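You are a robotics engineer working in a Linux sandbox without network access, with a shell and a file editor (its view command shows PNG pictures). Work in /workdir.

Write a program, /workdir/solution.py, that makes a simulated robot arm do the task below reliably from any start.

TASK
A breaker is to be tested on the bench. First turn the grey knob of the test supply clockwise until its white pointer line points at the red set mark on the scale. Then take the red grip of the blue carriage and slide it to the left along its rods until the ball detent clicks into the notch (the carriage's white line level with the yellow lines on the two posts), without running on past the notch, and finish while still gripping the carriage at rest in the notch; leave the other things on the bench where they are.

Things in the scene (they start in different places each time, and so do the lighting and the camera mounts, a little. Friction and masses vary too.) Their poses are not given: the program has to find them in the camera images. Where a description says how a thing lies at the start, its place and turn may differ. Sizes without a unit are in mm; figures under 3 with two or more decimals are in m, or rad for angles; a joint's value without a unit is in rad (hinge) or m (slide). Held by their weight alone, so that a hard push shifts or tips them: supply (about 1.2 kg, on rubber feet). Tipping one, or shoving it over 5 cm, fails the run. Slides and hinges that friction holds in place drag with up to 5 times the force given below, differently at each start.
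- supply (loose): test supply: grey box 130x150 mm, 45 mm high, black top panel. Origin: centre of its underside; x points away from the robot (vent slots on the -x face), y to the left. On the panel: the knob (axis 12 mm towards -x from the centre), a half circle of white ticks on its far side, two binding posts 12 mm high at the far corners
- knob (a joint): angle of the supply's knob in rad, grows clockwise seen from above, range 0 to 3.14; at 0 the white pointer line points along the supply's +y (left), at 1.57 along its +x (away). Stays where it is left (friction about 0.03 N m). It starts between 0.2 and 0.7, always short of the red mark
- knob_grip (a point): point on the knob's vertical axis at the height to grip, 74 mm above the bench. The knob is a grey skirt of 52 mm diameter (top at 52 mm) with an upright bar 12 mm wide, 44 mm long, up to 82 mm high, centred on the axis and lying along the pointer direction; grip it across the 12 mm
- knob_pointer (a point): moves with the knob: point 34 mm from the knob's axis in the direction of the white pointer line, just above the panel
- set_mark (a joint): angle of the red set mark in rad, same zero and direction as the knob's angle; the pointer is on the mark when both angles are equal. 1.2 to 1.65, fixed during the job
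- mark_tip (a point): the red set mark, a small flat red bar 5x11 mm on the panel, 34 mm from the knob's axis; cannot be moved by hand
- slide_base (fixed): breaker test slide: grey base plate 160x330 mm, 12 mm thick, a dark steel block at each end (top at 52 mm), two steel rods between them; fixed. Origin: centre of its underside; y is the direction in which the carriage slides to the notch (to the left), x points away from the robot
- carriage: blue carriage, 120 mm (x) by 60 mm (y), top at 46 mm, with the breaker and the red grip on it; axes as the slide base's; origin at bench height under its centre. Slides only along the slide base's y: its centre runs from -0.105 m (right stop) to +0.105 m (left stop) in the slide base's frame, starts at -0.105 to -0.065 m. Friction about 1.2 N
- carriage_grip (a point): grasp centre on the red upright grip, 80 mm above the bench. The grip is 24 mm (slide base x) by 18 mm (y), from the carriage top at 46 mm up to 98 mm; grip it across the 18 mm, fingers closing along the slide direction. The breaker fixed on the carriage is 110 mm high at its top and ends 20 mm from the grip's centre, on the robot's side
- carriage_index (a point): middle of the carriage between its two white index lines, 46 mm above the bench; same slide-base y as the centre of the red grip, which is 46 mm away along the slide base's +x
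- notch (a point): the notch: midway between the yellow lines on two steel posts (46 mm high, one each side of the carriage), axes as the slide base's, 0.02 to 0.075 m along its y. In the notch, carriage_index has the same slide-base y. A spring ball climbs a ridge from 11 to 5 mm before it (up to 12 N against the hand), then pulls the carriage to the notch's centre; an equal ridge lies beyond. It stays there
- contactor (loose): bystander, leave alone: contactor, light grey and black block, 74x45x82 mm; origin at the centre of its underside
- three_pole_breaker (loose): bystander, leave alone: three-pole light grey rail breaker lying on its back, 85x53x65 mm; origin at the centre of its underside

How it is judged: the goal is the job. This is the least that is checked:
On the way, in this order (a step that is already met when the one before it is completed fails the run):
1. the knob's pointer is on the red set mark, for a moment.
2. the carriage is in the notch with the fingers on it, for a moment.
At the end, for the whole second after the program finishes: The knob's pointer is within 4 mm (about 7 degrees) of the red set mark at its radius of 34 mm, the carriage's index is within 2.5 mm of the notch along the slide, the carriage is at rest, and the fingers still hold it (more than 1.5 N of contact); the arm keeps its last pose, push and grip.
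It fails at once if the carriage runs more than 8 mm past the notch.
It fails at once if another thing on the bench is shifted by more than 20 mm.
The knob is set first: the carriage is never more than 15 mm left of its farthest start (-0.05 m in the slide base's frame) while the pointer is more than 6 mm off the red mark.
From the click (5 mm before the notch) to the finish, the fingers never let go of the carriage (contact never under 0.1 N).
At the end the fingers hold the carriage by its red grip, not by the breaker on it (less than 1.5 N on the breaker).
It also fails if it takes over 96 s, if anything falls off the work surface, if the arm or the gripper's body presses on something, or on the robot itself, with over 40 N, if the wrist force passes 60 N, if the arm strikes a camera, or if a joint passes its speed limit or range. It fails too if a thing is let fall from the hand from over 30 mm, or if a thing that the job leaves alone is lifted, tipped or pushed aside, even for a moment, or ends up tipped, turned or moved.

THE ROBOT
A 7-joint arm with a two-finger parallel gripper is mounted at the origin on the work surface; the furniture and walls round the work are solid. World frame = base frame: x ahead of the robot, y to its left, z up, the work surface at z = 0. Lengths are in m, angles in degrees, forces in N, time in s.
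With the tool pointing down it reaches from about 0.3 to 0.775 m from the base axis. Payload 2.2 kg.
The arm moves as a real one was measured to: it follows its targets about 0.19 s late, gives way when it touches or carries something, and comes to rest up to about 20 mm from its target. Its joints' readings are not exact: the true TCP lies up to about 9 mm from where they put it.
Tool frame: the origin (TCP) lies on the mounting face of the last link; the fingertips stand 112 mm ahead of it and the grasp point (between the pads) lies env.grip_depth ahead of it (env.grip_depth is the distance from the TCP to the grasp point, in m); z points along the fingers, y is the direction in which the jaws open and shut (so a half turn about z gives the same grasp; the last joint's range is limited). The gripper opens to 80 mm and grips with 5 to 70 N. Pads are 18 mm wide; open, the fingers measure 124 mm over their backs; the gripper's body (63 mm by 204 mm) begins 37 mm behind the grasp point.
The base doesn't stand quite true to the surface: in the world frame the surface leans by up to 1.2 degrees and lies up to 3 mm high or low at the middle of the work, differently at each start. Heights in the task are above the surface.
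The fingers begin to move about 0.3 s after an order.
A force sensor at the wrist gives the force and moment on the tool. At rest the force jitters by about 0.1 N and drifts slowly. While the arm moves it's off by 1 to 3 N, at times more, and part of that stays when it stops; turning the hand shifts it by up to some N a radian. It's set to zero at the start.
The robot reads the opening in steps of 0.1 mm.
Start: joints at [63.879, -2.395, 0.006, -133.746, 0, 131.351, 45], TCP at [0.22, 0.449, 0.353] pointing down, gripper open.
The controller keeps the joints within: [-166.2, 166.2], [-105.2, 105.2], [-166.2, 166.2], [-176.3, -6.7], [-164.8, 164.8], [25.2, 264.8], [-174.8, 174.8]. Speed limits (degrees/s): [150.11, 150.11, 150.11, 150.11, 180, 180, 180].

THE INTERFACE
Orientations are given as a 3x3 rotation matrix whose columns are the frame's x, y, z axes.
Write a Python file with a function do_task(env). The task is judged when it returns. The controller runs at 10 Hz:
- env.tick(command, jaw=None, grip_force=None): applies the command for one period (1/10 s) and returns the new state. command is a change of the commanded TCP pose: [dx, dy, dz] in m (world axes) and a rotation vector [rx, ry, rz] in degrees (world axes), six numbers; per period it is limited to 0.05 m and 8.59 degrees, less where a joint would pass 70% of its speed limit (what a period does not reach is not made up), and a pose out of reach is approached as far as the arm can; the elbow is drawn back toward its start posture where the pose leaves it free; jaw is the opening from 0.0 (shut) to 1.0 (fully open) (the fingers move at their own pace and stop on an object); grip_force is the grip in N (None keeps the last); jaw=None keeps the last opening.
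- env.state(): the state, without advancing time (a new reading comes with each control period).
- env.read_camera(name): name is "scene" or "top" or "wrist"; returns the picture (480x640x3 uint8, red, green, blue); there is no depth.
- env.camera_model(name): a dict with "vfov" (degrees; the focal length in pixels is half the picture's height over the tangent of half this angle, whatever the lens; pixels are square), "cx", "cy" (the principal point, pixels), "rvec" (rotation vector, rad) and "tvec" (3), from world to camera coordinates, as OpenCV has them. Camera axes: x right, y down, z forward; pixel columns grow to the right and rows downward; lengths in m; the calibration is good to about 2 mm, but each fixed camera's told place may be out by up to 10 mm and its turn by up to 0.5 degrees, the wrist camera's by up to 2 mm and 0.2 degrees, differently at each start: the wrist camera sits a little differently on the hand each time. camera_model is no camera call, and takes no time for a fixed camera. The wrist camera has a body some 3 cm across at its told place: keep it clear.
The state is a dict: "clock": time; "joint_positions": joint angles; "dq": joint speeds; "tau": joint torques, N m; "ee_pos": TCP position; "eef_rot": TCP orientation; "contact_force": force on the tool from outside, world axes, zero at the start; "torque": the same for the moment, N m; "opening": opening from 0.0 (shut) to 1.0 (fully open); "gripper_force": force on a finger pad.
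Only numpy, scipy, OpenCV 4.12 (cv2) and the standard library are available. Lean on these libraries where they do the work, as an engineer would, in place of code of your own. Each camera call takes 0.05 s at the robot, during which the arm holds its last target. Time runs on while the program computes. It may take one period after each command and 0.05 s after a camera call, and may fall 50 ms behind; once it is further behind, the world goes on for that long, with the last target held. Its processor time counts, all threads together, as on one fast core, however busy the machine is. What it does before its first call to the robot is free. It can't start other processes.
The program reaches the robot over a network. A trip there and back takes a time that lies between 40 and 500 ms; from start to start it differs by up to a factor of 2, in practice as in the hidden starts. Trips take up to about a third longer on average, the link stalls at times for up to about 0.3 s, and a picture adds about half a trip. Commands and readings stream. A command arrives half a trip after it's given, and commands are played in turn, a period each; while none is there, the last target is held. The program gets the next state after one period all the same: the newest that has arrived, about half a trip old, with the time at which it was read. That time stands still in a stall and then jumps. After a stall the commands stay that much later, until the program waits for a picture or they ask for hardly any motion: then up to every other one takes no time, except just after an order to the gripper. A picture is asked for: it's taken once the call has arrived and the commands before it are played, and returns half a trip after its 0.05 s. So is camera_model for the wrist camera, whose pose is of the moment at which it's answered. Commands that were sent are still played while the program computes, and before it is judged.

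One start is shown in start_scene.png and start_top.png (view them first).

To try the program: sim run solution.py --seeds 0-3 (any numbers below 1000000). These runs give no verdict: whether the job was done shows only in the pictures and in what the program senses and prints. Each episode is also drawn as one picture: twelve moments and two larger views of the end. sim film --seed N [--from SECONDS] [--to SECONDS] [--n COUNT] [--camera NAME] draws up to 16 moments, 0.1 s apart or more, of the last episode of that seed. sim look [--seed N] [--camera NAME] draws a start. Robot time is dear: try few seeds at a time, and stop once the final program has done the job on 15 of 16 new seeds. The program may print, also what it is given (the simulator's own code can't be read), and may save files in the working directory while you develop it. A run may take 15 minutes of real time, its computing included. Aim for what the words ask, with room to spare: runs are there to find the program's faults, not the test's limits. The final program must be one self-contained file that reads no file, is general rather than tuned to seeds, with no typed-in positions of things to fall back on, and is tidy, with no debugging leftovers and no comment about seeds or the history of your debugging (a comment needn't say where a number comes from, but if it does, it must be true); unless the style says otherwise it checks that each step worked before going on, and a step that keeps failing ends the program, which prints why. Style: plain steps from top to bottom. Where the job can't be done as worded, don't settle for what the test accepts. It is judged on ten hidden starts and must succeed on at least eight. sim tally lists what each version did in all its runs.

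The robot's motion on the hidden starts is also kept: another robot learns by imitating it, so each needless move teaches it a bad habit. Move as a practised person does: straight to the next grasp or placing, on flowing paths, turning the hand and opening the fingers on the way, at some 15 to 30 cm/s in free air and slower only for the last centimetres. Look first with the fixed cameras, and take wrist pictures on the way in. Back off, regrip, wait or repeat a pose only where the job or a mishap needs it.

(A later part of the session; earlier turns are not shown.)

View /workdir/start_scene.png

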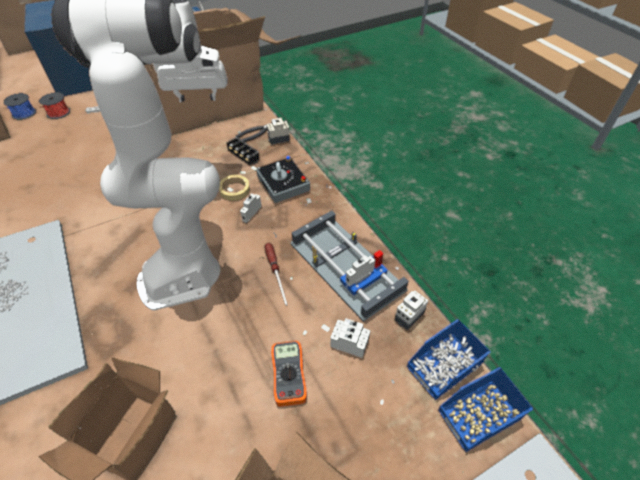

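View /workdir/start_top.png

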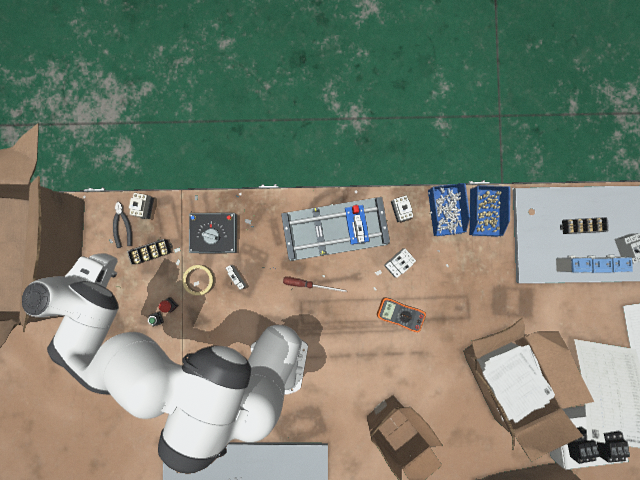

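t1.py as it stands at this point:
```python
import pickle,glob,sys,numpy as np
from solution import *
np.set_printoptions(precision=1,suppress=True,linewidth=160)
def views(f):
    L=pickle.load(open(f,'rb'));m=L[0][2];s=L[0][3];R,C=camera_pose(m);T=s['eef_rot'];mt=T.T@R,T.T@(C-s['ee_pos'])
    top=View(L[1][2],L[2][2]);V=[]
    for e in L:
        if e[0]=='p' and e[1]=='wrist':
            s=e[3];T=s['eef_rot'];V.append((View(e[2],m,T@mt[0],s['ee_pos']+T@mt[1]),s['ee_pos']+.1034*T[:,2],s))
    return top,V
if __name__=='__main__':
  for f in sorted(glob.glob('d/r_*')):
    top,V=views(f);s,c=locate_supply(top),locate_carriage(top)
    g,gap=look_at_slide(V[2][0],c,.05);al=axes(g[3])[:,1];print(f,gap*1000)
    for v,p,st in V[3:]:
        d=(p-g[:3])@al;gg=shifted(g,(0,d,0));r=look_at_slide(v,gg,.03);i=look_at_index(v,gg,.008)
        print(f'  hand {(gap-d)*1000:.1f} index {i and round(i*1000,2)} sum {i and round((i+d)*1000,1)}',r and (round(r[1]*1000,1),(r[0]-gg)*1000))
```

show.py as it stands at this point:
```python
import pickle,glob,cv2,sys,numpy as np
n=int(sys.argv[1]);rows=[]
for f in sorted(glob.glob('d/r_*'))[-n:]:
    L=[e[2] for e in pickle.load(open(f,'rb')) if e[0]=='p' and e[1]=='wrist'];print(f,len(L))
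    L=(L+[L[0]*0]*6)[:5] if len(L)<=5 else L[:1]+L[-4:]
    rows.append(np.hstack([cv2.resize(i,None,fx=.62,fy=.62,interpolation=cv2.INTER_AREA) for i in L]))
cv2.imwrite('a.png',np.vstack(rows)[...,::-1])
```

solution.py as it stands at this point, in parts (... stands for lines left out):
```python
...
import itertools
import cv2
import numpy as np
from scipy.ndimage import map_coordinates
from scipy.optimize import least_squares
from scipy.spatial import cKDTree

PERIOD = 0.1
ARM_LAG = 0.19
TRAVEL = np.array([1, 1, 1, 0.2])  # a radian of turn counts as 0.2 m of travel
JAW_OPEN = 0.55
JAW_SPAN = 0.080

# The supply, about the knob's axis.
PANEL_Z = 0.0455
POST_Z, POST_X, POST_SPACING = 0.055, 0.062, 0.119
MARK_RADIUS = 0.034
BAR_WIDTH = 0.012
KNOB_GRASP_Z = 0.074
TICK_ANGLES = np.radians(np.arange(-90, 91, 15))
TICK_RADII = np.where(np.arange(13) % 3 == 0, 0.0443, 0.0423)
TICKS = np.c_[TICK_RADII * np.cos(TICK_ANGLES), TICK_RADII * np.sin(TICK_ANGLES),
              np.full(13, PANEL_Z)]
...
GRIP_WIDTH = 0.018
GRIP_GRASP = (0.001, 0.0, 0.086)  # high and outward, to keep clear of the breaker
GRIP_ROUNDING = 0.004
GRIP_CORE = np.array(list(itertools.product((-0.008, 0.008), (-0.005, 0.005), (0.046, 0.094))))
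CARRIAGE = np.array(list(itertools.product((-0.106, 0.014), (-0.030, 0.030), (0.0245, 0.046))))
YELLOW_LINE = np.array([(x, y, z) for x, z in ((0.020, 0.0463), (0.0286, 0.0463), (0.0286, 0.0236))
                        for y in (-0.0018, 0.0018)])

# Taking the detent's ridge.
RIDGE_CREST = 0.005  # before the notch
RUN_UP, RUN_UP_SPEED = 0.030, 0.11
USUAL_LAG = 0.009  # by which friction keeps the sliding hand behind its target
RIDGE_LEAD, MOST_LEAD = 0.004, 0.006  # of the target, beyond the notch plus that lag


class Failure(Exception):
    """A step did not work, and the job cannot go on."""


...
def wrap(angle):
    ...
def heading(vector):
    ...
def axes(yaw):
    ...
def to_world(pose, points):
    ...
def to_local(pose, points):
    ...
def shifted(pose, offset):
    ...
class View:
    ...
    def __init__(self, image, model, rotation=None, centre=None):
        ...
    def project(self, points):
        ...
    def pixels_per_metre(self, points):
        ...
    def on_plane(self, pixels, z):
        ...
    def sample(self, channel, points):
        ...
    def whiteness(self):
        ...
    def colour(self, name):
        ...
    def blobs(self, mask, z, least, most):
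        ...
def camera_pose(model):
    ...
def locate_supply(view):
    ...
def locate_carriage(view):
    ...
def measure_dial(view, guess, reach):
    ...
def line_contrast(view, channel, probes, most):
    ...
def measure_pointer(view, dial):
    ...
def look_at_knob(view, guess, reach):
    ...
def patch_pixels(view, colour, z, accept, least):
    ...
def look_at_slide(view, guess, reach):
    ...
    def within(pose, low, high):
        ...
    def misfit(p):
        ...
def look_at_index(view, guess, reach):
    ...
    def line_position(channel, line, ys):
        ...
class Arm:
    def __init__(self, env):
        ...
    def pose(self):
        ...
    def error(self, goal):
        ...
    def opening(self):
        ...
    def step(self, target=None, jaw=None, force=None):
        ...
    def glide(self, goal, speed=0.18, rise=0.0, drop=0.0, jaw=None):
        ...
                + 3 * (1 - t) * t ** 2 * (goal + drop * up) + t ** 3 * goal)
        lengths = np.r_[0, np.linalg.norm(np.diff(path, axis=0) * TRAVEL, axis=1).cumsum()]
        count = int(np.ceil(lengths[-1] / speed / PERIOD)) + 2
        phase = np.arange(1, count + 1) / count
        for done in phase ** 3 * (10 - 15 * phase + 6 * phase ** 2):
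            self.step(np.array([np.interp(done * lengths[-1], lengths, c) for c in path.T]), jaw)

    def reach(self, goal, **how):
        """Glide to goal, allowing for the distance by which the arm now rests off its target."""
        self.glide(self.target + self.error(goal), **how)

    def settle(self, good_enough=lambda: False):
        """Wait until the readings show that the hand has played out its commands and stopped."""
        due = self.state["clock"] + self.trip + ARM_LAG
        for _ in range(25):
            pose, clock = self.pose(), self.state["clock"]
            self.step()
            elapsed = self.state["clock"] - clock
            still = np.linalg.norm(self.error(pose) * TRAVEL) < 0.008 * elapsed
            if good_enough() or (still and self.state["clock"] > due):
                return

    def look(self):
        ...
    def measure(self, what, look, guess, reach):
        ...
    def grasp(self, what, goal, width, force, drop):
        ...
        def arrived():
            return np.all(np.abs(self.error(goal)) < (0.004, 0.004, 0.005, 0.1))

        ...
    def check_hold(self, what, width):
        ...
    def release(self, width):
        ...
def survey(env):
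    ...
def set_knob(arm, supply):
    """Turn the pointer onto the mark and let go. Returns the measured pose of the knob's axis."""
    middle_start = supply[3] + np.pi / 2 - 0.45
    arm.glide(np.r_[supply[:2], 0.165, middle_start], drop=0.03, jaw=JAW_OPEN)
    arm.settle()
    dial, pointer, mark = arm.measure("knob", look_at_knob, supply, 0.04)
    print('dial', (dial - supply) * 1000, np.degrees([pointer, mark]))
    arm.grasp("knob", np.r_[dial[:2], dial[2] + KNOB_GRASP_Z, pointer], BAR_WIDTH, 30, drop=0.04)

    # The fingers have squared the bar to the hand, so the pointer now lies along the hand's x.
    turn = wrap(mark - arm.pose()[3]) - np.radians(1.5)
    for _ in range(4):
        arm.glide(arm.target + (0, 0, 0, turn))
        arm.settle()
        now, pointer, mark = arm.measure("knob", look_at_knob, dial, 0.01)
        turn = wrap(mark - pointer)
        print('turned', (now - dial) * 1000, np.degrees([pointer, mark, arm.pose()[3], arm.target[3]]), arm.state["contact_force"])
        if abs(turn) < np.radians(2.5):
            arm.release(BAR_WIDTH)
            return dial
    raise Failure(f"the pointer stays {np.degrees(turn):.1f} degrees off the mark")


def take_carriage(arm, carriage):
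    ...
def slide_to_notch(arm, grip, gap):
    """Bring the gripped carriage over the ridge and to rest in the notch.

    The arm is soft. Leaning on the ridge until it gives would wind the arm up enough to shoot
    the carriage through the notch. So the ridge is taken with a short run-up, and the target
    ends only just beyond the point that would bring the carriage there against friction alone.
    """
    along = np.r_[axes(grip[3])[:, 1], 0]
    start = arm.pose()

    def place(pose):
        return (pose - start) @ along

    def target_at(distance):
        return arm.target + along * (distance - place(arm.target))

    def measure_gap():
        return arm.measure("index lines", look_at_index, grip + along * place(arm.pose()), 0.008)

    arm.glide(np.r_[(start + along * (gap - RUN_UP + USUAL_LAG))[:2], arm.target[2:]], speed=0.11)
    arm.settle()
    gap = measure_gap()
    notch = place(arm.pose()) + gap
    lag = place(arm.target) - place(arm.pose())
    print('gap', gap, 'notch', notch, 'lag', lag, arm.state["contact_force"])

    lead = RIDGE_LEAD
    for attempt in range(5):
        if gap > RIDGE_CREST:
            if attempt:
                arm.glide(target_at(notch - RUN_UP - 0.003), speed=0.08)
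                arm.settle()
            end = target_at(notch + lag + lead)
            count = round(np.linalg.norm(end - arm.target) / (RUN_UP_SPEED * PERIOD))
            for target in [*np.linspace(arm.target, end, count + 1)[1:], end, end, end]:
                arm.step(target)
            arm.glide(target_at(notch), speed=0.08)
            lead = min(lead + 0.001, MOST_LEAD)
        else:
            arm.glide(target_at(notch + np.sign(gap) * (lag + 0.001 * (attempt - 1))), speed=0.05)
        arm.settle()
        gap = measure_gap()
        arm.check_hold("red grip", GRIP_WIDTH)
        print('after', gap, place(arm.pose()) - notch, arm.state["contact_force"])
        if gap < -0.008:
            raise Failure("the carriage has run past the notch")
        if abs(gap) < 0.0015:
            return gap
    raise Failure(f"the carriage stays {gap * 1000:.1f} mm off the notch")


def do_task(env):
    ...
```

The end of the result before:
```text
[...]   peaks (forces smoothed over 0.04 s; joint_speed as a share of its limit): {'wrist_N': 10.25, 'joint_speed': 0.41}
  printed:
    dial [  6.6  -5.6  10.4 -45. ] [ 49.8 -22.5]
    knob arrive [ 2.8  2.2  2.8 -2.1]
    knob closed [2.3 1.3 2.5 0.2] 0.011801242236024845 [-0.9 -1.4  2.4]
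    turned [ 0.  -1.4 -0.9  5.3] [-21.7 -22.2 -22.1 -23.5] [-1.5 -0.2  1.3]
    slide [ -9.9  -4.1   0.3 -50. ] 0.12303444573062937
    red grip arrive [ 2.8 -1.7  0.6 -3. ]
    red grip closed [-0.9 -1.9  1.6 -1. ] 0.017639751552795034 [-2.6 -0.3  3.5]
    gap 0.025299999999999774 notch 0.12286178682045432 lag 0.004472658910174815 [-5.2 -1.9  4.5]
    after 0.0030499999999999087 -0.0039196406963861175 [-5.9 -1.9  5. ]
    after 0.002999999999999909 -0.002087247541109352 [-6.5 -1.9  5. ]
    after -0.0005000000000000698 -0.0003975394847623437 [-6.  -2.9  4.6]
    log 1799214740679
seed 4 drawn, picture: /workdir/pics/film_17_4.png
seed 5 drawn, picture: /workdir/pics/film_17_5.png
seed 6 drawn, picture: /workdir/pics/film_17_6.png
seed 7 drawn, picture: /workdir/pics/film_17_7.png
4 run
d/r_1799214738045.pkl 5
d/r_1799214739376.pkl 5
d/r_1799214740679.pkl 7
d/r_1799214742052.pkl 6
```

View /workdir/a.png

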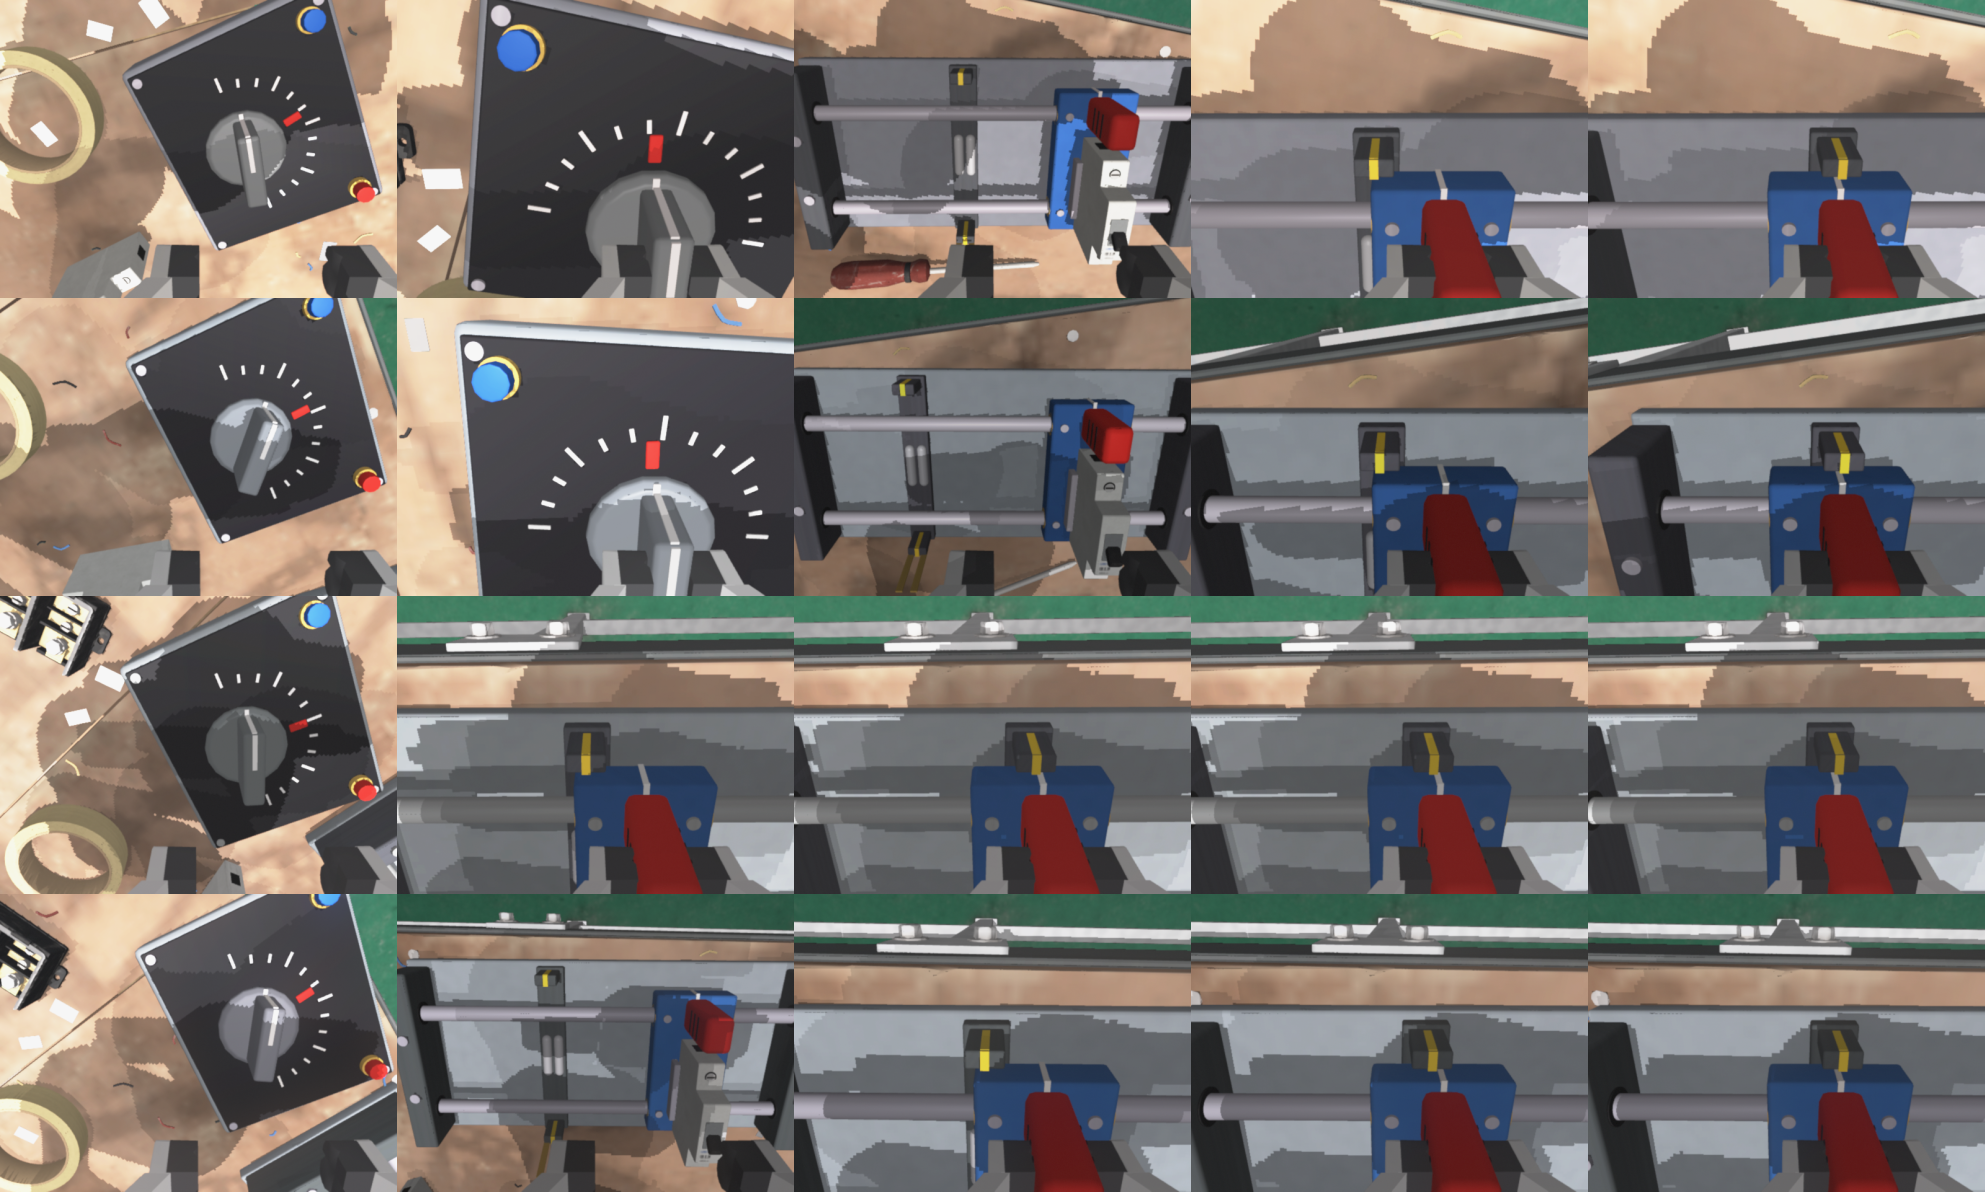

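```bash
cd /workdir; cat > tr2.py <<'E'
import pickle,glob,sys,numpy as np
from t1 import *
for f in sorted(glob.glob('d/r_*'))[-int(sys.argv[1]):]:
    top,V=views(f);g,gap=look_at_slide(V[2][0],locate_carriage(top),.05);al=axes(g[3])[:,1]
    N=V[3][1]@al+look_at_index(V[3][0],shifted(g,(0,(V[3][1]-g[:3])@al,0)),.008)
    L=pickle.load(open(f,'rb'));c=np.zeros(3);p0=None;print(f);o=[]
    i0=max(i for i,e in enumerate(L) if e[3]['gripper_force']<20)
    for i,e in enumerate(L):
        s=e[3];p=s['ee_pos']+.1034*s['eef_rot'][:,2]
        if p0 is None:p0=p
        if e[0]=='t':c=c+e[1][:3]
        if i>i0+5:o.append(f"{'PIC ' if e[0]=='p' else ''}{((c+p0)@al-N)*1000:.1f}/{(p@al-N)*1000:.1f}")
    print('  '.join(o))
E
python3 tr2.py 4
```

```text
d/r_1799214738045.pkl
-66.8/-107.8  -50.8/-106.2  -37.3/-99.6  -28.0/-88.9  -23.7/-72.1  -22.9/-55.7  -22.9/-42.0  -22.9/-33.2  -22.9/-29.7  -22.9/-29.4  PIC -22.9/-29.3  -11.8/-29.3  -0.7/-29.3  10.4/-28.9  10.4/-24.9  10.4/-16.8  10.4/-8.5  9.3/-6.0  5.2/-4.5  1.1/-2.5  0.0/-0.9  0.0/-0.8  0.0/-0.9  0.0/-0.9  0.0/-0.9  PIC 0.0/-0.9
d/r_1799214739376.pkl
-115.0/-143.8  -99.8/-143.7  -83.4/-143.1  -66.9/-139.9  -51.7/-130.8  -39.1/-117.8  -29.7/-101.3  -23.9/-83.2  -21.4/-65.7  -21.0/-51.7  -21.0/-39.0  -21.0/-32.4  -21.0/-28.1  -21.0/-27.3  -21.0/-27.3  -21.0/-27.3  PIC -21.0/-27.2  -10.6/-27.2  -0.2/-27.2  10.2/-27.3  10.2/-26.7  10.2/-23.5  10.2/-13.8  9.2/-7.1  5.1/-4.4  1.1/-1.7  0.0/-0.3  0.0/-0.3  0.0/-0.3  0.0/-0.5  0.0/-0.5  0.0/-0.5  PIC 0.0/-0.5
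d/r_1799214740679.pkl
-88.8/-122.8  -72.9/-122.0  -56.9/-117.7  -42.7/-109.3  -31.6/-94.5  -24.5/-77.6  -21.4/-60.3  -20.8/-45.0  -20.8/-34.6  -20.8/-27.4  -20.8/-25.3  -20.8/-25.3  PIC -20.8/-25.3  -11.1/-25.3  -1.3/-25.3  8.5/-24.8  8.5/-21.1  8.5/-13.6  8.5/-7.5  7.6/-6.0  4.2/-5.4  0.9/-4.7  0.0/-4.1  0.0/-3.9  0.0/-3.9  0.0/-3.9  0.0/-3.9  PIC 0.0/-3.9  0.9/-3.9  3.5/-3.9  4.5/-3.9  4.5/-3.8  4.5/-3.8  4.5/-3.8  4.5/-3.7  PIC 4.5/-2.1  4.7/-0.5  5.3/-0.5  5.5/-0.4  5.5/-0.4  5.5/-0.4  5.5/-0.4  5.5/-0.4  PIC 5.5/-0.4
d/r_1799214742052.pkl
-79.2/-117.8  -62.7/-116.5  -47.3/-111.3  -34.9/-101.8  -26.7/-85.2  -23.0/-67.2  -22.4/-51.5  -22.4/-37.0  -22.4/-29.5  -22.4/-26.4  -22.4/-26.3  PIC -22.4/-26.3  -12.3/-26.3  -2.2/-26.3  7.9/-26.2  7.9/-24.3  7.9/-17.6  7.9/-8.9  6.2/-6.5  1.6/-6.1  -0.0/-6.0  -0.0/-6.0  -0.0/-6.0  -0.0/-6.0  -0.0/-6.0  PIC -0.0/-6.0  -0.8/-6.0  -4.8/-6.0  -12.2/-6.0  -20.9/-6.0  -28.3/-6.2  -32.3/-6.5  -33.0/-8.1  -33.0/-13.4  -33.0/-21.6  -33.0/-27.5  -33.0/-29.7  -33.0/-29.7  -22.6/-29.7  -12.1/-29.7  -1.6/-29.7  8.9/-29.1  8.9/-25.2  8.9/-17.1  8.9/-8.5  8.0/-5.1  4.4/-2.6  0.9/-0.6  -0.0/-0.6  -0.0/-0.7  -0.0/-0.7  -0.0/-0.7  -0.0/-0.7  PIC -0.0/-0.7
```

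```bash
cd /workdir; python3 - <<'E'
s=open('solution.py').read()
s=s.replace('''    def reach(self''','''    def ramp(self, goal, speed):
        """Move the target straight to goal at an even speed."""
        count = max(1, round(np.linalg.norm(goal - self.target) / (speed * PERIOD)))
        for target in np.linspace(self.target, goal, count + 1)[1:]:
            self.step(target)

    def reach(self''',1)
s=s.replace('''    arm.glide(np.r_[(start + along * (gap - RUN_UP + USUAL_LAG))[:2], arm.target[2:]], speed=0.11)
''','''    # The last centimetre is slow, so that the hand does not coast and its lag is that of friction.
    pause = np.r_[(start + along * (gap - RUN_UP + USUAL_LAG))[:2], arm.target[2:]]
    arm.glide(pause - along * 0.010, speed=0.11)
    arm.ramp(pause, speed=0.02)
''')
a=s.index("            end = target_at");b=s.index("            arm.glide(target_at(notch), sp")
s=s[:a]+'''            arm.ramp(target_at(notch + lag + lead), RUN_UP_SPEED)
            for _ in range(3):
                arm.step()
'''+s[b:]
s=s.replace("< 0.008 * elapsed","< 0.005 * elapsed").replace("(0.004, 0.004, 0.005, 0.1)","(0.005, 0.005, 0.005, 0.1)")
open('solution.py','w').write(s)
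E
cat solution.py hook.py > dev.py; sim run dev.py --seeds 7-10; python3 tr2.py 4; sim look --seed 100 --camera top
```

```text
seed 7: ran (20.52 s, 0.16 s of it while the program computed)
  peaks (forces smoothed over 0.04 s; joint_speed as a share of its limit): {'wrist_N': 10.0, 'joint_speed': 0.41}
  printed:
    dial [  6.6  -5.6  10.4 -45. ] [ 49.8 -22.5]
    knob arrive [ 4.1  3.5 -4.9 -0.4]
    knob closed [ 2.2  1.3  2.4 -0.6] 0.011801242236024845 [-1.3 -2.2  3.3]
    turned [ 0.1 -1.5 -0.9  5.4] [-21.9 -22.2 -22.2 -23.5] [-2.4 -1.6  4.1]
    slide [ -9.8  -3.7   0.4 -49.6] 0.12296626284631607
    red grip arrive [ 2.8 -1.3  0.8 -2.8]
    red grip closed [-0.9 -1.4  1.5  0.2] 0.017639751552795034 [-1.9 -0.7  1.6]
    gap 0.02734999999999976 notch 0.12299883814597629 lag 0.006317424700339538 [-5.  -2.4  4.7]
    after -0.001800000000000062 0.0005657046522250797 [-5.9 -1.   5.2]
    after -0.00040000000000007044 -0.0008975831437117165 [-5.1  1.   4. ]
    log 1799214814960
seed 8: ran (22.48 s, 0.15 s of it while the program computed)
  peaks (forces smoothed over 0.04 s; joint_speed as a share of its limit): {'wrist_N': 9.52, 'joint_speed': 0.38}
  printed:
    dial [  6.7  -0.1   3.4 -45.1] [ 31.6 -11.2]
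    knob arrive [  3.7   3.6   3.6 -32.7]
    knob closed [  2.6   1.7   2.9 -24.9] 0.011801242236024845 [-1.1  0.3  1.6]
    turned [ 0.4 -1.1 -2.1 -1.3] [-13.  -11.1 -12.3 -13.7] [-0.3  3.6 -0.5]
    slide [-9.5 -6.4 -5.9 -2.4] 0.11000073312485972
    red grip arrive [ 4.  -2.  -1.7 -1.2]
    red grip closed [ 0.2 -2.1  0.2 -1.5] 0.017763975155279506 [-2.7  3.4  3.1]
    gap 0.02929999999999975 notch 0.11054920254536171 lag 0.007751530579497748 [-5.5  1.2  3.3]
    after -0.0017000000000000626 0.00013242336859282944 [-5.5  3.   4. ]
    after -0.00015000000000007195 -0.0014848230381012545 [-2.1  5.  -1.8]
    log 1799214820055
seed 9: ran (20.97 s, 0.17 s of it while the program computed)
  peaks (forces smoothed over 0.04 s; joint_speed as a share of its limit): {'wrist_N': 8.77, 'joint_speed': 0.39}
  printed:
    dial [ -2.7  -3.9   0.  -35.2] [81.8 21. ]
    knob arrive [  0.5   2.3   1.4 -34.8]
    knob closed [ -1.4  -1.3   1.6 -25.3] 0.011801242236024845 [-1.4  0.5  0.5]
    turned [ 3.3 -1.7 -1.8  0.1] [18.8 21.2 19.5 18.5] [-2.3 -2.3  3.6]
    slide [-10.6 -15.2 -10.7 -72. ] 0.09458322732393855
    red grip arrive [ 4.3 -1.9 -3.4 -1. ]
    red grip closed [-0.6 -2.7  0.9 -1.1] 0.017763975155279506 [-2.9  0.2  2.1]
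    gap 0.03059999999999973 notch 0.09723308206110495 lag 0.006950145262833302 [-5.3 -2.2  3.3]
    after -0.0028500000000000556 1.3415973544414483e-05 [-5.1  0.2  3.5]
    after -0.00020000000000007165 -0.0023597428846647978 [-1.9  1.1 -2.2]
    log 1799214819201
seed 10: ran (21.03 s, 0.16 s of it while the program computed)
  peaks (forces smoothed over 0.04 s; joint_speed as a share of its limit): {'wrist_N': 8.89, 'joint_speed': 0.36}
  printed:
    dial [  5.4  -9.    5.3 -35.5] [52.   5.5]
    knob arrive [ 2.1  1.7 -0.9 -0.7]
    knob closed [-1.6 -1.3  1.8  1.9] 0.011801242236024845 [-0.5 -0.2  0.3]
    turned [ 0.8  0.3 -1.5  1.1] [6.1 5.6 5.7 4.4] [-2.1 -1.5  4.6]
    slide [ -7.8  -5.5  -5.4 -33.8] 0.113575045871627
    red grip arrive [ 2.9 -1.8 -3.7 -1.9]
    red grip closed [-1.1 -1.   1.5 -1.6] 0.017639751552795034 [-1.8  1.6  3. ]
    gap 0.030449999999999738 notch 0.11445927926885045 lag 0.008565766602776304 [-2.5 -1.   3.7]
    after -0.001950000000000061 0.00043754690038219635 [-2.7  1.   4.1]
    after -0.00025000000000007135 -0.0013568256214389618 [ 1.3  2.4 -1.9]
    log 1799214815874
seed 7 drawn, picture: /workdir/pics/film_21_7.png
seed 8 drawn, picture: /workdir/pics/film_21_8.png
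seed 9 drawn, picture: /workdir/pics/film_21_9.png
seed 10 drawn, picture: /workdir/pics/film_21_10.png
4 run
d/r_1799214814960.pkl
-86.0/-123.0  -70.1/-122.9  -55.2/-121.5  -43.1/-116.6  -35.3/-105.2  -31.6/-91.6  -31.0/-73.3  -29.0/-57.3  -27.0/-44.9  -25.0/-38.1  -23.0/-35.2  -21.0/-35.1  -21.0/-34.8  -21.0/-33.4  -21.0/-31.5  -21.0/-29.5  -21.0/-28.1  -21.0/-27.6  PIC -21.0/-27.3  -10.6/-27.2  -0.1/-27.2  10.3/-26.4  10.3/-21.6  10.3/-12.3  10.3/-5.7  9.2/-1.2  5.2/0.4  1.1/0.6  0.0/0.6  0.0/0.6  0.0/0.6  0.0/0.6  0.0/0.6  PIC 0.0/0.6  -0.7/0.6  -3.2/0.6  -5.7/0.6  -6.3/0.4  -6.3/-0.8  -6.3/-0.9  -6.3/-0.9  -6.3/-0.9  PIC -6.3/-0.9
d/r_1799214815874.pkl
-90.5/-115.1  -74.9/-115.0  -59.2/-114.6  -45.9/-110.4  -36.9/-99.5  -32.6/-86.3  -31.9/-68.8  -29.9/-54.4  -27.9/-45.0  -25.9/-39.6  -23.9/-38.3  -21.9/-37.9  -21.9/-36.8  -21.9/-35.2  -21.9/-33.1  -21.9/-31.7  -21.9/-30.9  -21.9/-30.8  PIC -21.9/-30.4  -10.4/-30.3  1.1/-30.3  12.6/-30.1  12.6/-27.6  12.6/-20.2  12.6/-9.1  11.3/-4.2  6.3/-0.2  1.3/0.4  0.0/0.5  0.0/0.5  0.0/0.5  0.0/0.4  0.0/0.4  PIC 0.0/0.4  -0.9/0.4  -4.3/0.4  -7.7/0.4  -8.6/0.2  -8.6/-0.4  -8.6/-1.3  -8.6/-1.4  -8.6/-1.4  PIC -8.6/-1.4
d/r_1799214819201.pkl
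-60.1/-98.0  -47.6/-96.7  -38.7/-90.1  -34.3/-80.2  -33.5/-66.8  -31.5/-53.7  -29.5/-44.0  -27.5/-39.4  -25.5/-38.4  -23.5/-38.1  -23.5/-37.0  -23.5/-35.2  -23.5/-33.2  -23.5/-31.7  -23.5/-31.1  -23.5/-31.0  PIC -23.5/-30.5  -12.0/-30.3  -0.5/-30.3  11.1/-29.9  11.1/-26.1  11.1/-17.5  11.1/-8.2  9.9/-2.8  5.6/-0.3  1.2/0.2  0.1/0.2  0.1/0.2  0.1/0.1  0.1/0.1  0.1/0.1  PIC 0.1/0.1  -0.6/0.1  -3.4/0.1  -6.1/0.1  -6.9/-0.1  -6.9/-1.4  -6.9/-2.2  -6.9/-2.3  -6.9/-2.3  PIC -6.9/-2.3
d/r_1799214820055.pkl
-72.4/-111.2  -57.5/-111.0  -44.9/-108.4  -36.3/-101.4  -32.2/-87.9  -31.5/-72.4  -29.5/-57.2  -27.5/-45.3  -25.5/-38.7  -23.5/-36.8  -21.5/-36.7  -21.5/-36.1  -21.5/-34.7  -21.5/-32.7  -21.5/-30.9  -21.5/-29.8  -21.5/-29.6  PIC -21.5/-29.3  -10.4/-29.2  0.7/-29.2  11.8/-29.2  11.8/-27.9  11.8/-22.1  11.8/-12.0  10.5/-5.8  5.9/-1.6  1.2/0.0  -0.0/0.2  -0.0/0.2  -0.0/0.2  -0.0/0.1  -0.0/0.1  -0.0/0.1  PIC -0.0/0.1  -0.8/0.1  -3.9/0.1  -6.9/0.1  -7.8/0.1  -7.8/-0.8  -7.8/-1.4  -7.8/-1.5  -7.8/-1.5  -7.8/-1.5  PIC -7.8/-1.5
picture: /workdir/pics/look_1.png
```

```bash
cd /workdir; python3 - <<'E'
s=open('solution.py').read()
s=s.replace("arm.glide(target_at(notch), speed=0.08)","arm.glide(target_at(notch - lag), speed=0.08)  # ease off, so that the detent centres it")
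s=s.replace("RIDGE_LEAD, MOST_LEAD = 0.004,","RIDGE_LEAD, MOST_LEAD = 0.0035,")
s=s.replace("turn = wrap(mark - arm.pose()[3]) - np.radians(1.5)","turn = wrap(mark - arm.target[3]) - WRIST_LAG")
s=s.replace("ARM_LAG = 0.19\n","ARM_LAG = 0.19\nWRIST_LAG = np.radians(1.2)  # by which friction stops a turn short\n")
s=s.replace("abs(turn) < np.radians(2.5)","abs(turn) < np.radians(3)")
open('solution.py','w').write(s)
E
mkdir -p looks; for i in $(seq 100 139); do p=$(sim look --seed $i --camera top | awk '{print $2}'); mv $p looks/$i.png; done
cat > t2.py <<'E'
import pickle,glob,cv2
from solution import *
m=pickle.load(open(sorted(glob.glob('d/p0*'))[3],'rb'))['top'][1];T=[]
for f in sorted(glob.glob('looks/*')):
    im=cv2.imread(f);assert im.shape==(480,640,3),im.shape
    v=View(im[...,::-1],m);s,c=locate_supply(v),locate_carriage(v)
    im=cv2.resize(im,None,fx=1.5,fy=1.5)
    for p,z in((s,.046),(c,.09)):
        if p is None:print(f,'MISS');continue
        a,b=(v.project(to_world(p,[(0,0,z),(-.08,0,z)]))*1.5).astype(int);cv2.line(im,tuple(a),tuple(b),(0,255,0),1);cv2.circle(im,tuple(a),3,(0,255,0),1)
    T.append(im[255:425,250:640])
cv2.imwrite('a.png',np.vstack([np.hstack(T[i:i+5]) for i in range(0,40,5)]))
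E
python3 t2.py
```

View /workdir/a.png

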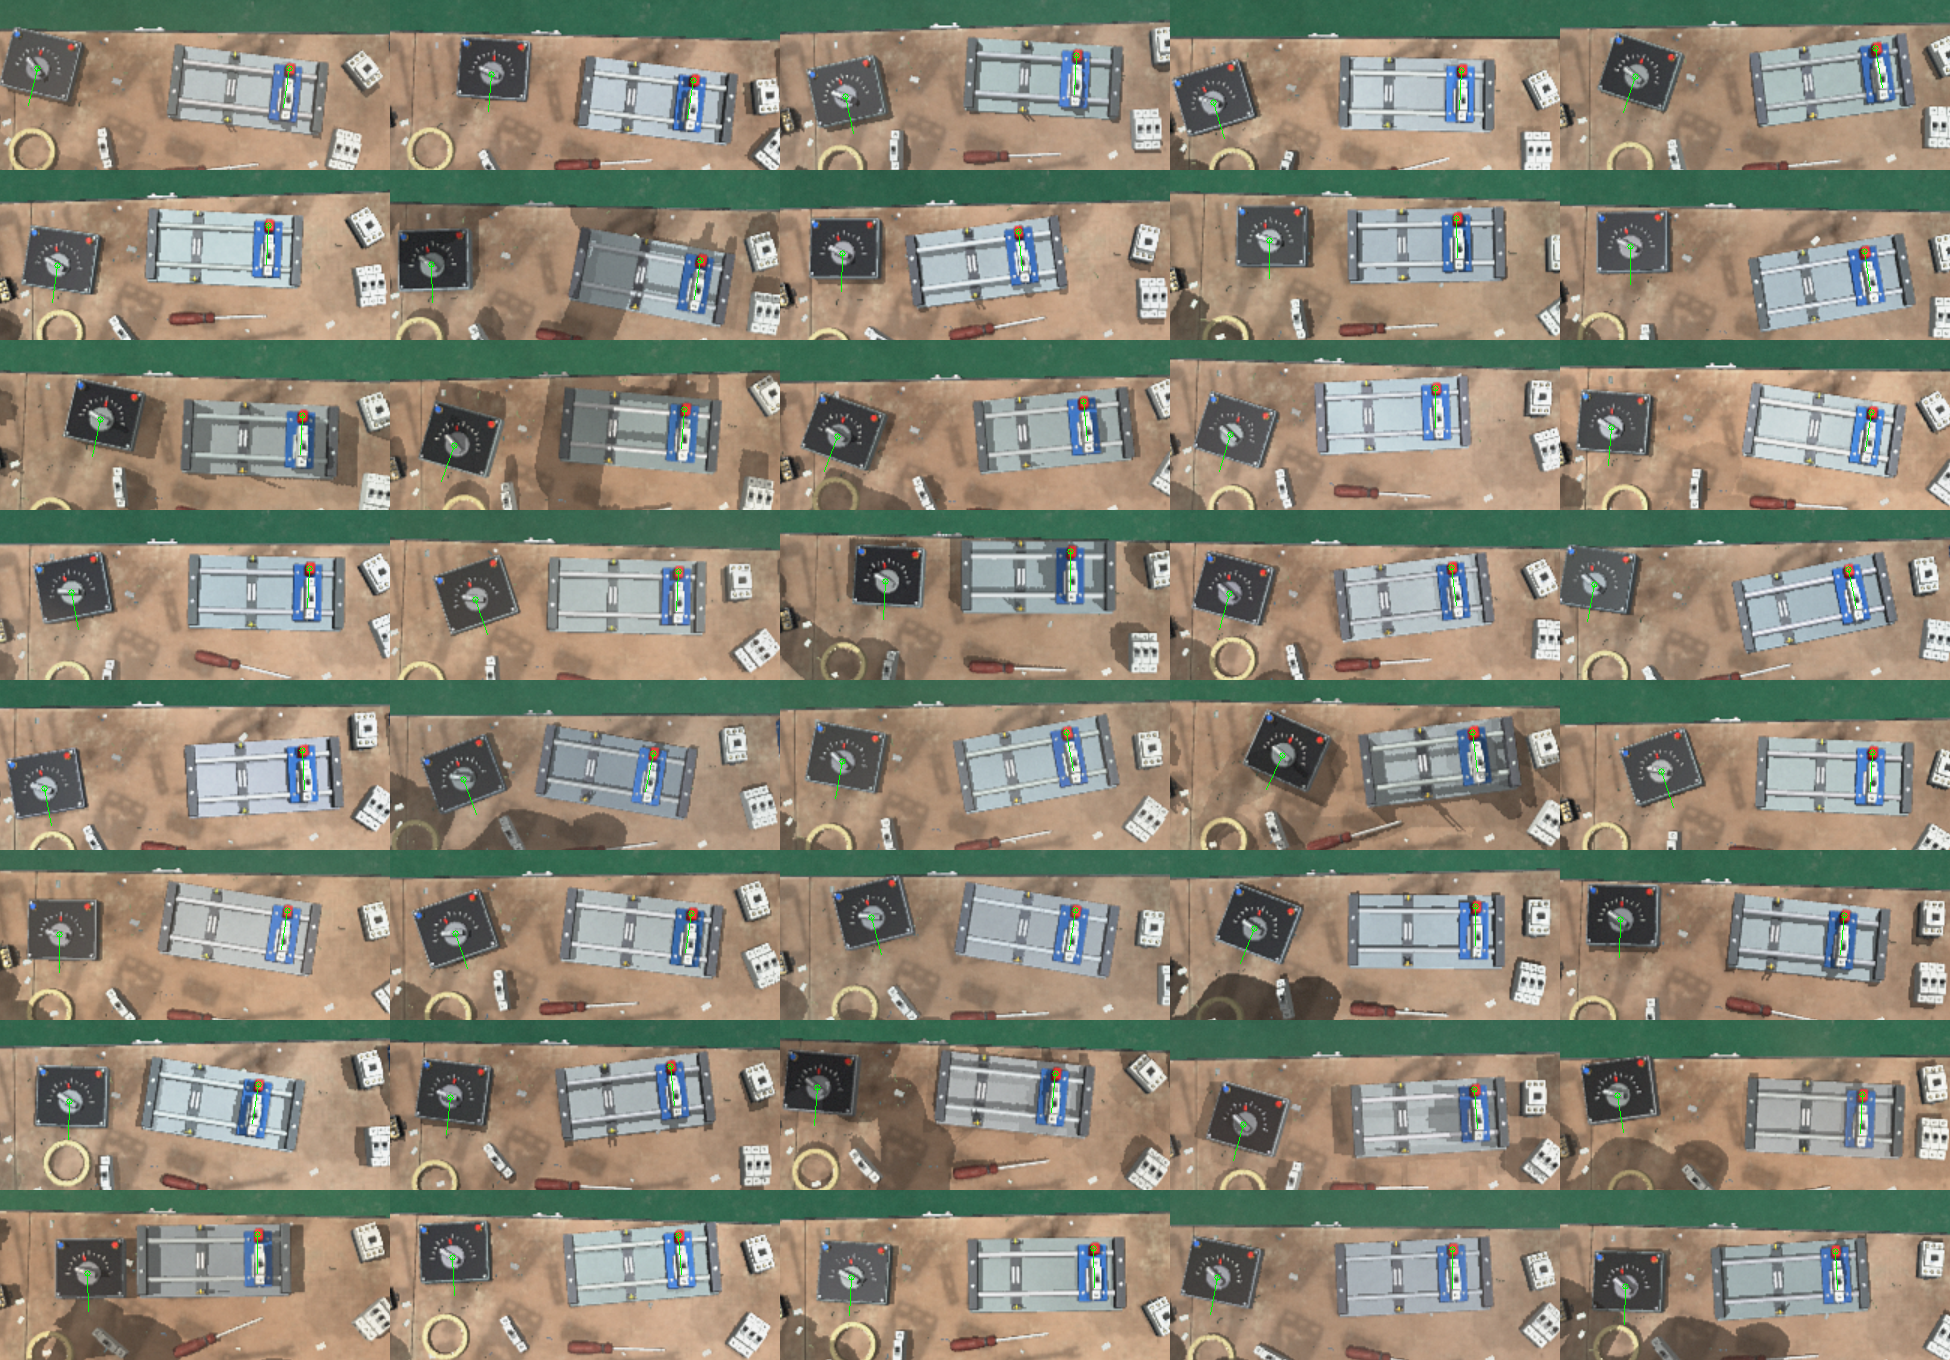

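```bash
cd /workdir; cat > t3.py <<'E'
import pickle,glob,cv2
from solution import *
m=pickle.load(open(sorted(glob.glob('d/p0*'))[3],'rb'))['top'][1];o=[]
for f in sorted(glob.glob('looks/*')):
    v=View(cv2.imread(f)[...,::-1],m);s=locate_supply(v);r=[]
    for n,y in(('red',-.0595),('blue',.0595)):
        u,w=v.project(to_world(s,(.062,y,.055))).round().astype(int);r.append(v.colour(n)[w-4:w+5,u-4:u+5].sum())
    b=np.log(v.rgb.max(2));t=np.linspace(0,6.28,24);ring=np.c_[np.cos(t),np.sin(t),0*t]
    r.append(np.median(v.sample(b,to_world(s,.017*ring+(0,0,.055))))-np.percentile(v.sample(b,to_world(s,.035*ring+(0,0,.0455))),60));o.append(r)
print(np.min(o,0),np.max(o,0),np.argmin(o,0))
E
python3 t3.py; cat solution.py hook.py > dev.py; for s in 106 113 119 123; do sim run dev.py --seeds $s | grep -v arrive & done; wait; python3 show.py 4
```

View /workdir/a.png

```text
[10.         11.          0.55609798] [14.         16.          1.11826563] [15 35  0]
seed 119: ran (21.79 s, 0.17 s of it while the program computed)
  peaks (forces smoothed over 0.04 s; joint_speed as a share of its limit): {'wrist_N': 9.78, 'joint_speed': 0.35}
  printed:
    dial [  5.9 -18.    7.2 -35. ] [44.6  7.8]
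    knob closed [ -0.7  -1.9   1.3 -23.5] 0.011677018633540372 [-3.3 -2.2  4.3]
    turned [ 0.  -0.1 -1.7  1.2] [7.4 8.1 7.9 6.6] [-4.2 -3.1  3.6]
    slide [-10.4  -4.3  -4.3 -29.1] 0.15284925778791392
    red grip closed [-0.4 -1.7  1.  -1.2] 0.017763975155279506 [-1.3 -0.6  1. ]
    gap 0.03109999999999974 notch 0.15386583815262442 lag 0.009083419635289247 [-4.3 -3.1  3.4]
    after -0.0005000000000000698 -0.0009061065386300748 [ 0.3  0.8 -2.7]
    log 1799215008594
seed 119 drawn, picture: /workdir/pics/film_23_119.png
1 run
seed 113: ran (21.15 s, 0.16 s of it while the program computed)
  peaks (forces smoothed over 0.04 s; joint_speed as a share of its limit): {'wrist_N': 10.35, 'joint_speed': 0.43}
  printed:
    dial [ -1.4  -8.    7.8 -36.6] [ 47.8 -22.6]
    knob closed [ 2.4  1.1  2.6 -2.4] 0.011801242236024845 [-1.  -5.   1.9]
    turned [-0.  -3.9 -1.5  0.1] [-22.5 -22.4 -22.8 -23.8] [-3.5 -3.3  5.9]
    slide [ -7.9  -9.8  -3.2 -19.1] 0.15192094600901068
    red grip closed [-0.5 -1.9  1.2 -3.6] 0.017639751552795034 [-1.1  0.3  3.6]
    gap 0.029399999999999753 notch 0.1523697194398962 lag 0.007951226569114261 [-4.5 -2.4  3.8]
    after -0.00045000000000007014 -0.0008681121629313948 [-2.1  1.9 -0.4]
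    log 1799215009200
seed 113 drawn, picture: /workdir/pics/film_25_113.png
1 run
seed 106: ran (21.57 s, 0.13 s of it while the program computed)
  peaks (forces smoothed over 0.04 s; joint_speed as a share of its limit): {'wrist_N': 9.89, 'joint_speed': 0.34}
  printed:
    dial [  8.6   2.3   8.5 -43.8] [52.6 18.2]
    knob closed [  2.2   1.5   1.9 -27.3] 0.011801242236024845 [-1.  -6.6  6.1]
    turned [ 0.6 -1.2 -1.5  3.2] [17.8 18.4 18.3 17. ] [-1.6 -1.1  0.5]
    slide [ -8.1  -9.3  -4.1 -45.1] 0.1203145945246106
    red grip closed [-0.8 -1.6  1.4 -3.3] 0.017639751552795034 [-0.8  0.9  3.8]
    gap 0.030099999999999745 notch 0.12134757284981831 lag 0.008067021674792035 [-3.4 -1.2  4.2]
    after -0.00030000000000007104 -0.0013131300703728976 [ 1.6  1.8 -2. ]
    log 1799215008345
seed 106 drawn, picture: /workdir/pics/film_22_106.png
1 run
seed 123: ran (20.51 s, 0.12 s of it while the program computed)
  peaks (forces smoothed over 0.04 s; joint_speed as a share of its limit): {'wrist_N': 8.6, 'joint_speed': 0.42}
  printed:
    dial [  1.  -16.5   7.9 -36.1] [ 49.  -24.6]
    knob closed [-0.5 -1.2  2.   2.7] 0.011801242236024845 [-3.   0.9  3.9]
    turned [ 0.2 -1.7 -1.3  0.8] [-24.2 -24.3 -24.7 -25.8] [-3.4 -2.6  6.4]
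    slide [ -9.7  -5.4  -2.  -56.8] 0.11148774767896141
    red grip closed [ 0.  -1.5  1.3 -1.8] 0.017639751552795034 [0.5 1.  0.1]
    gap 0.030549999999999737 notch 0.11244664504194396 lag 0.008591102637017206 [-2.2 -2.2  2.8]
    after -0.00025000000000007135 -0.001076841796615699 [ 2.5  2.  -3.1]
    log 1799215009158
seed 123 drawn, picture: /workdir/pics/film_24_123.png
1 run
d/r_1799215008345.pkl 5
d/r_1799215008594.pkl 5
d/r_1799215009158.pkl 5
d/r_1799215009200.pkl 5
```

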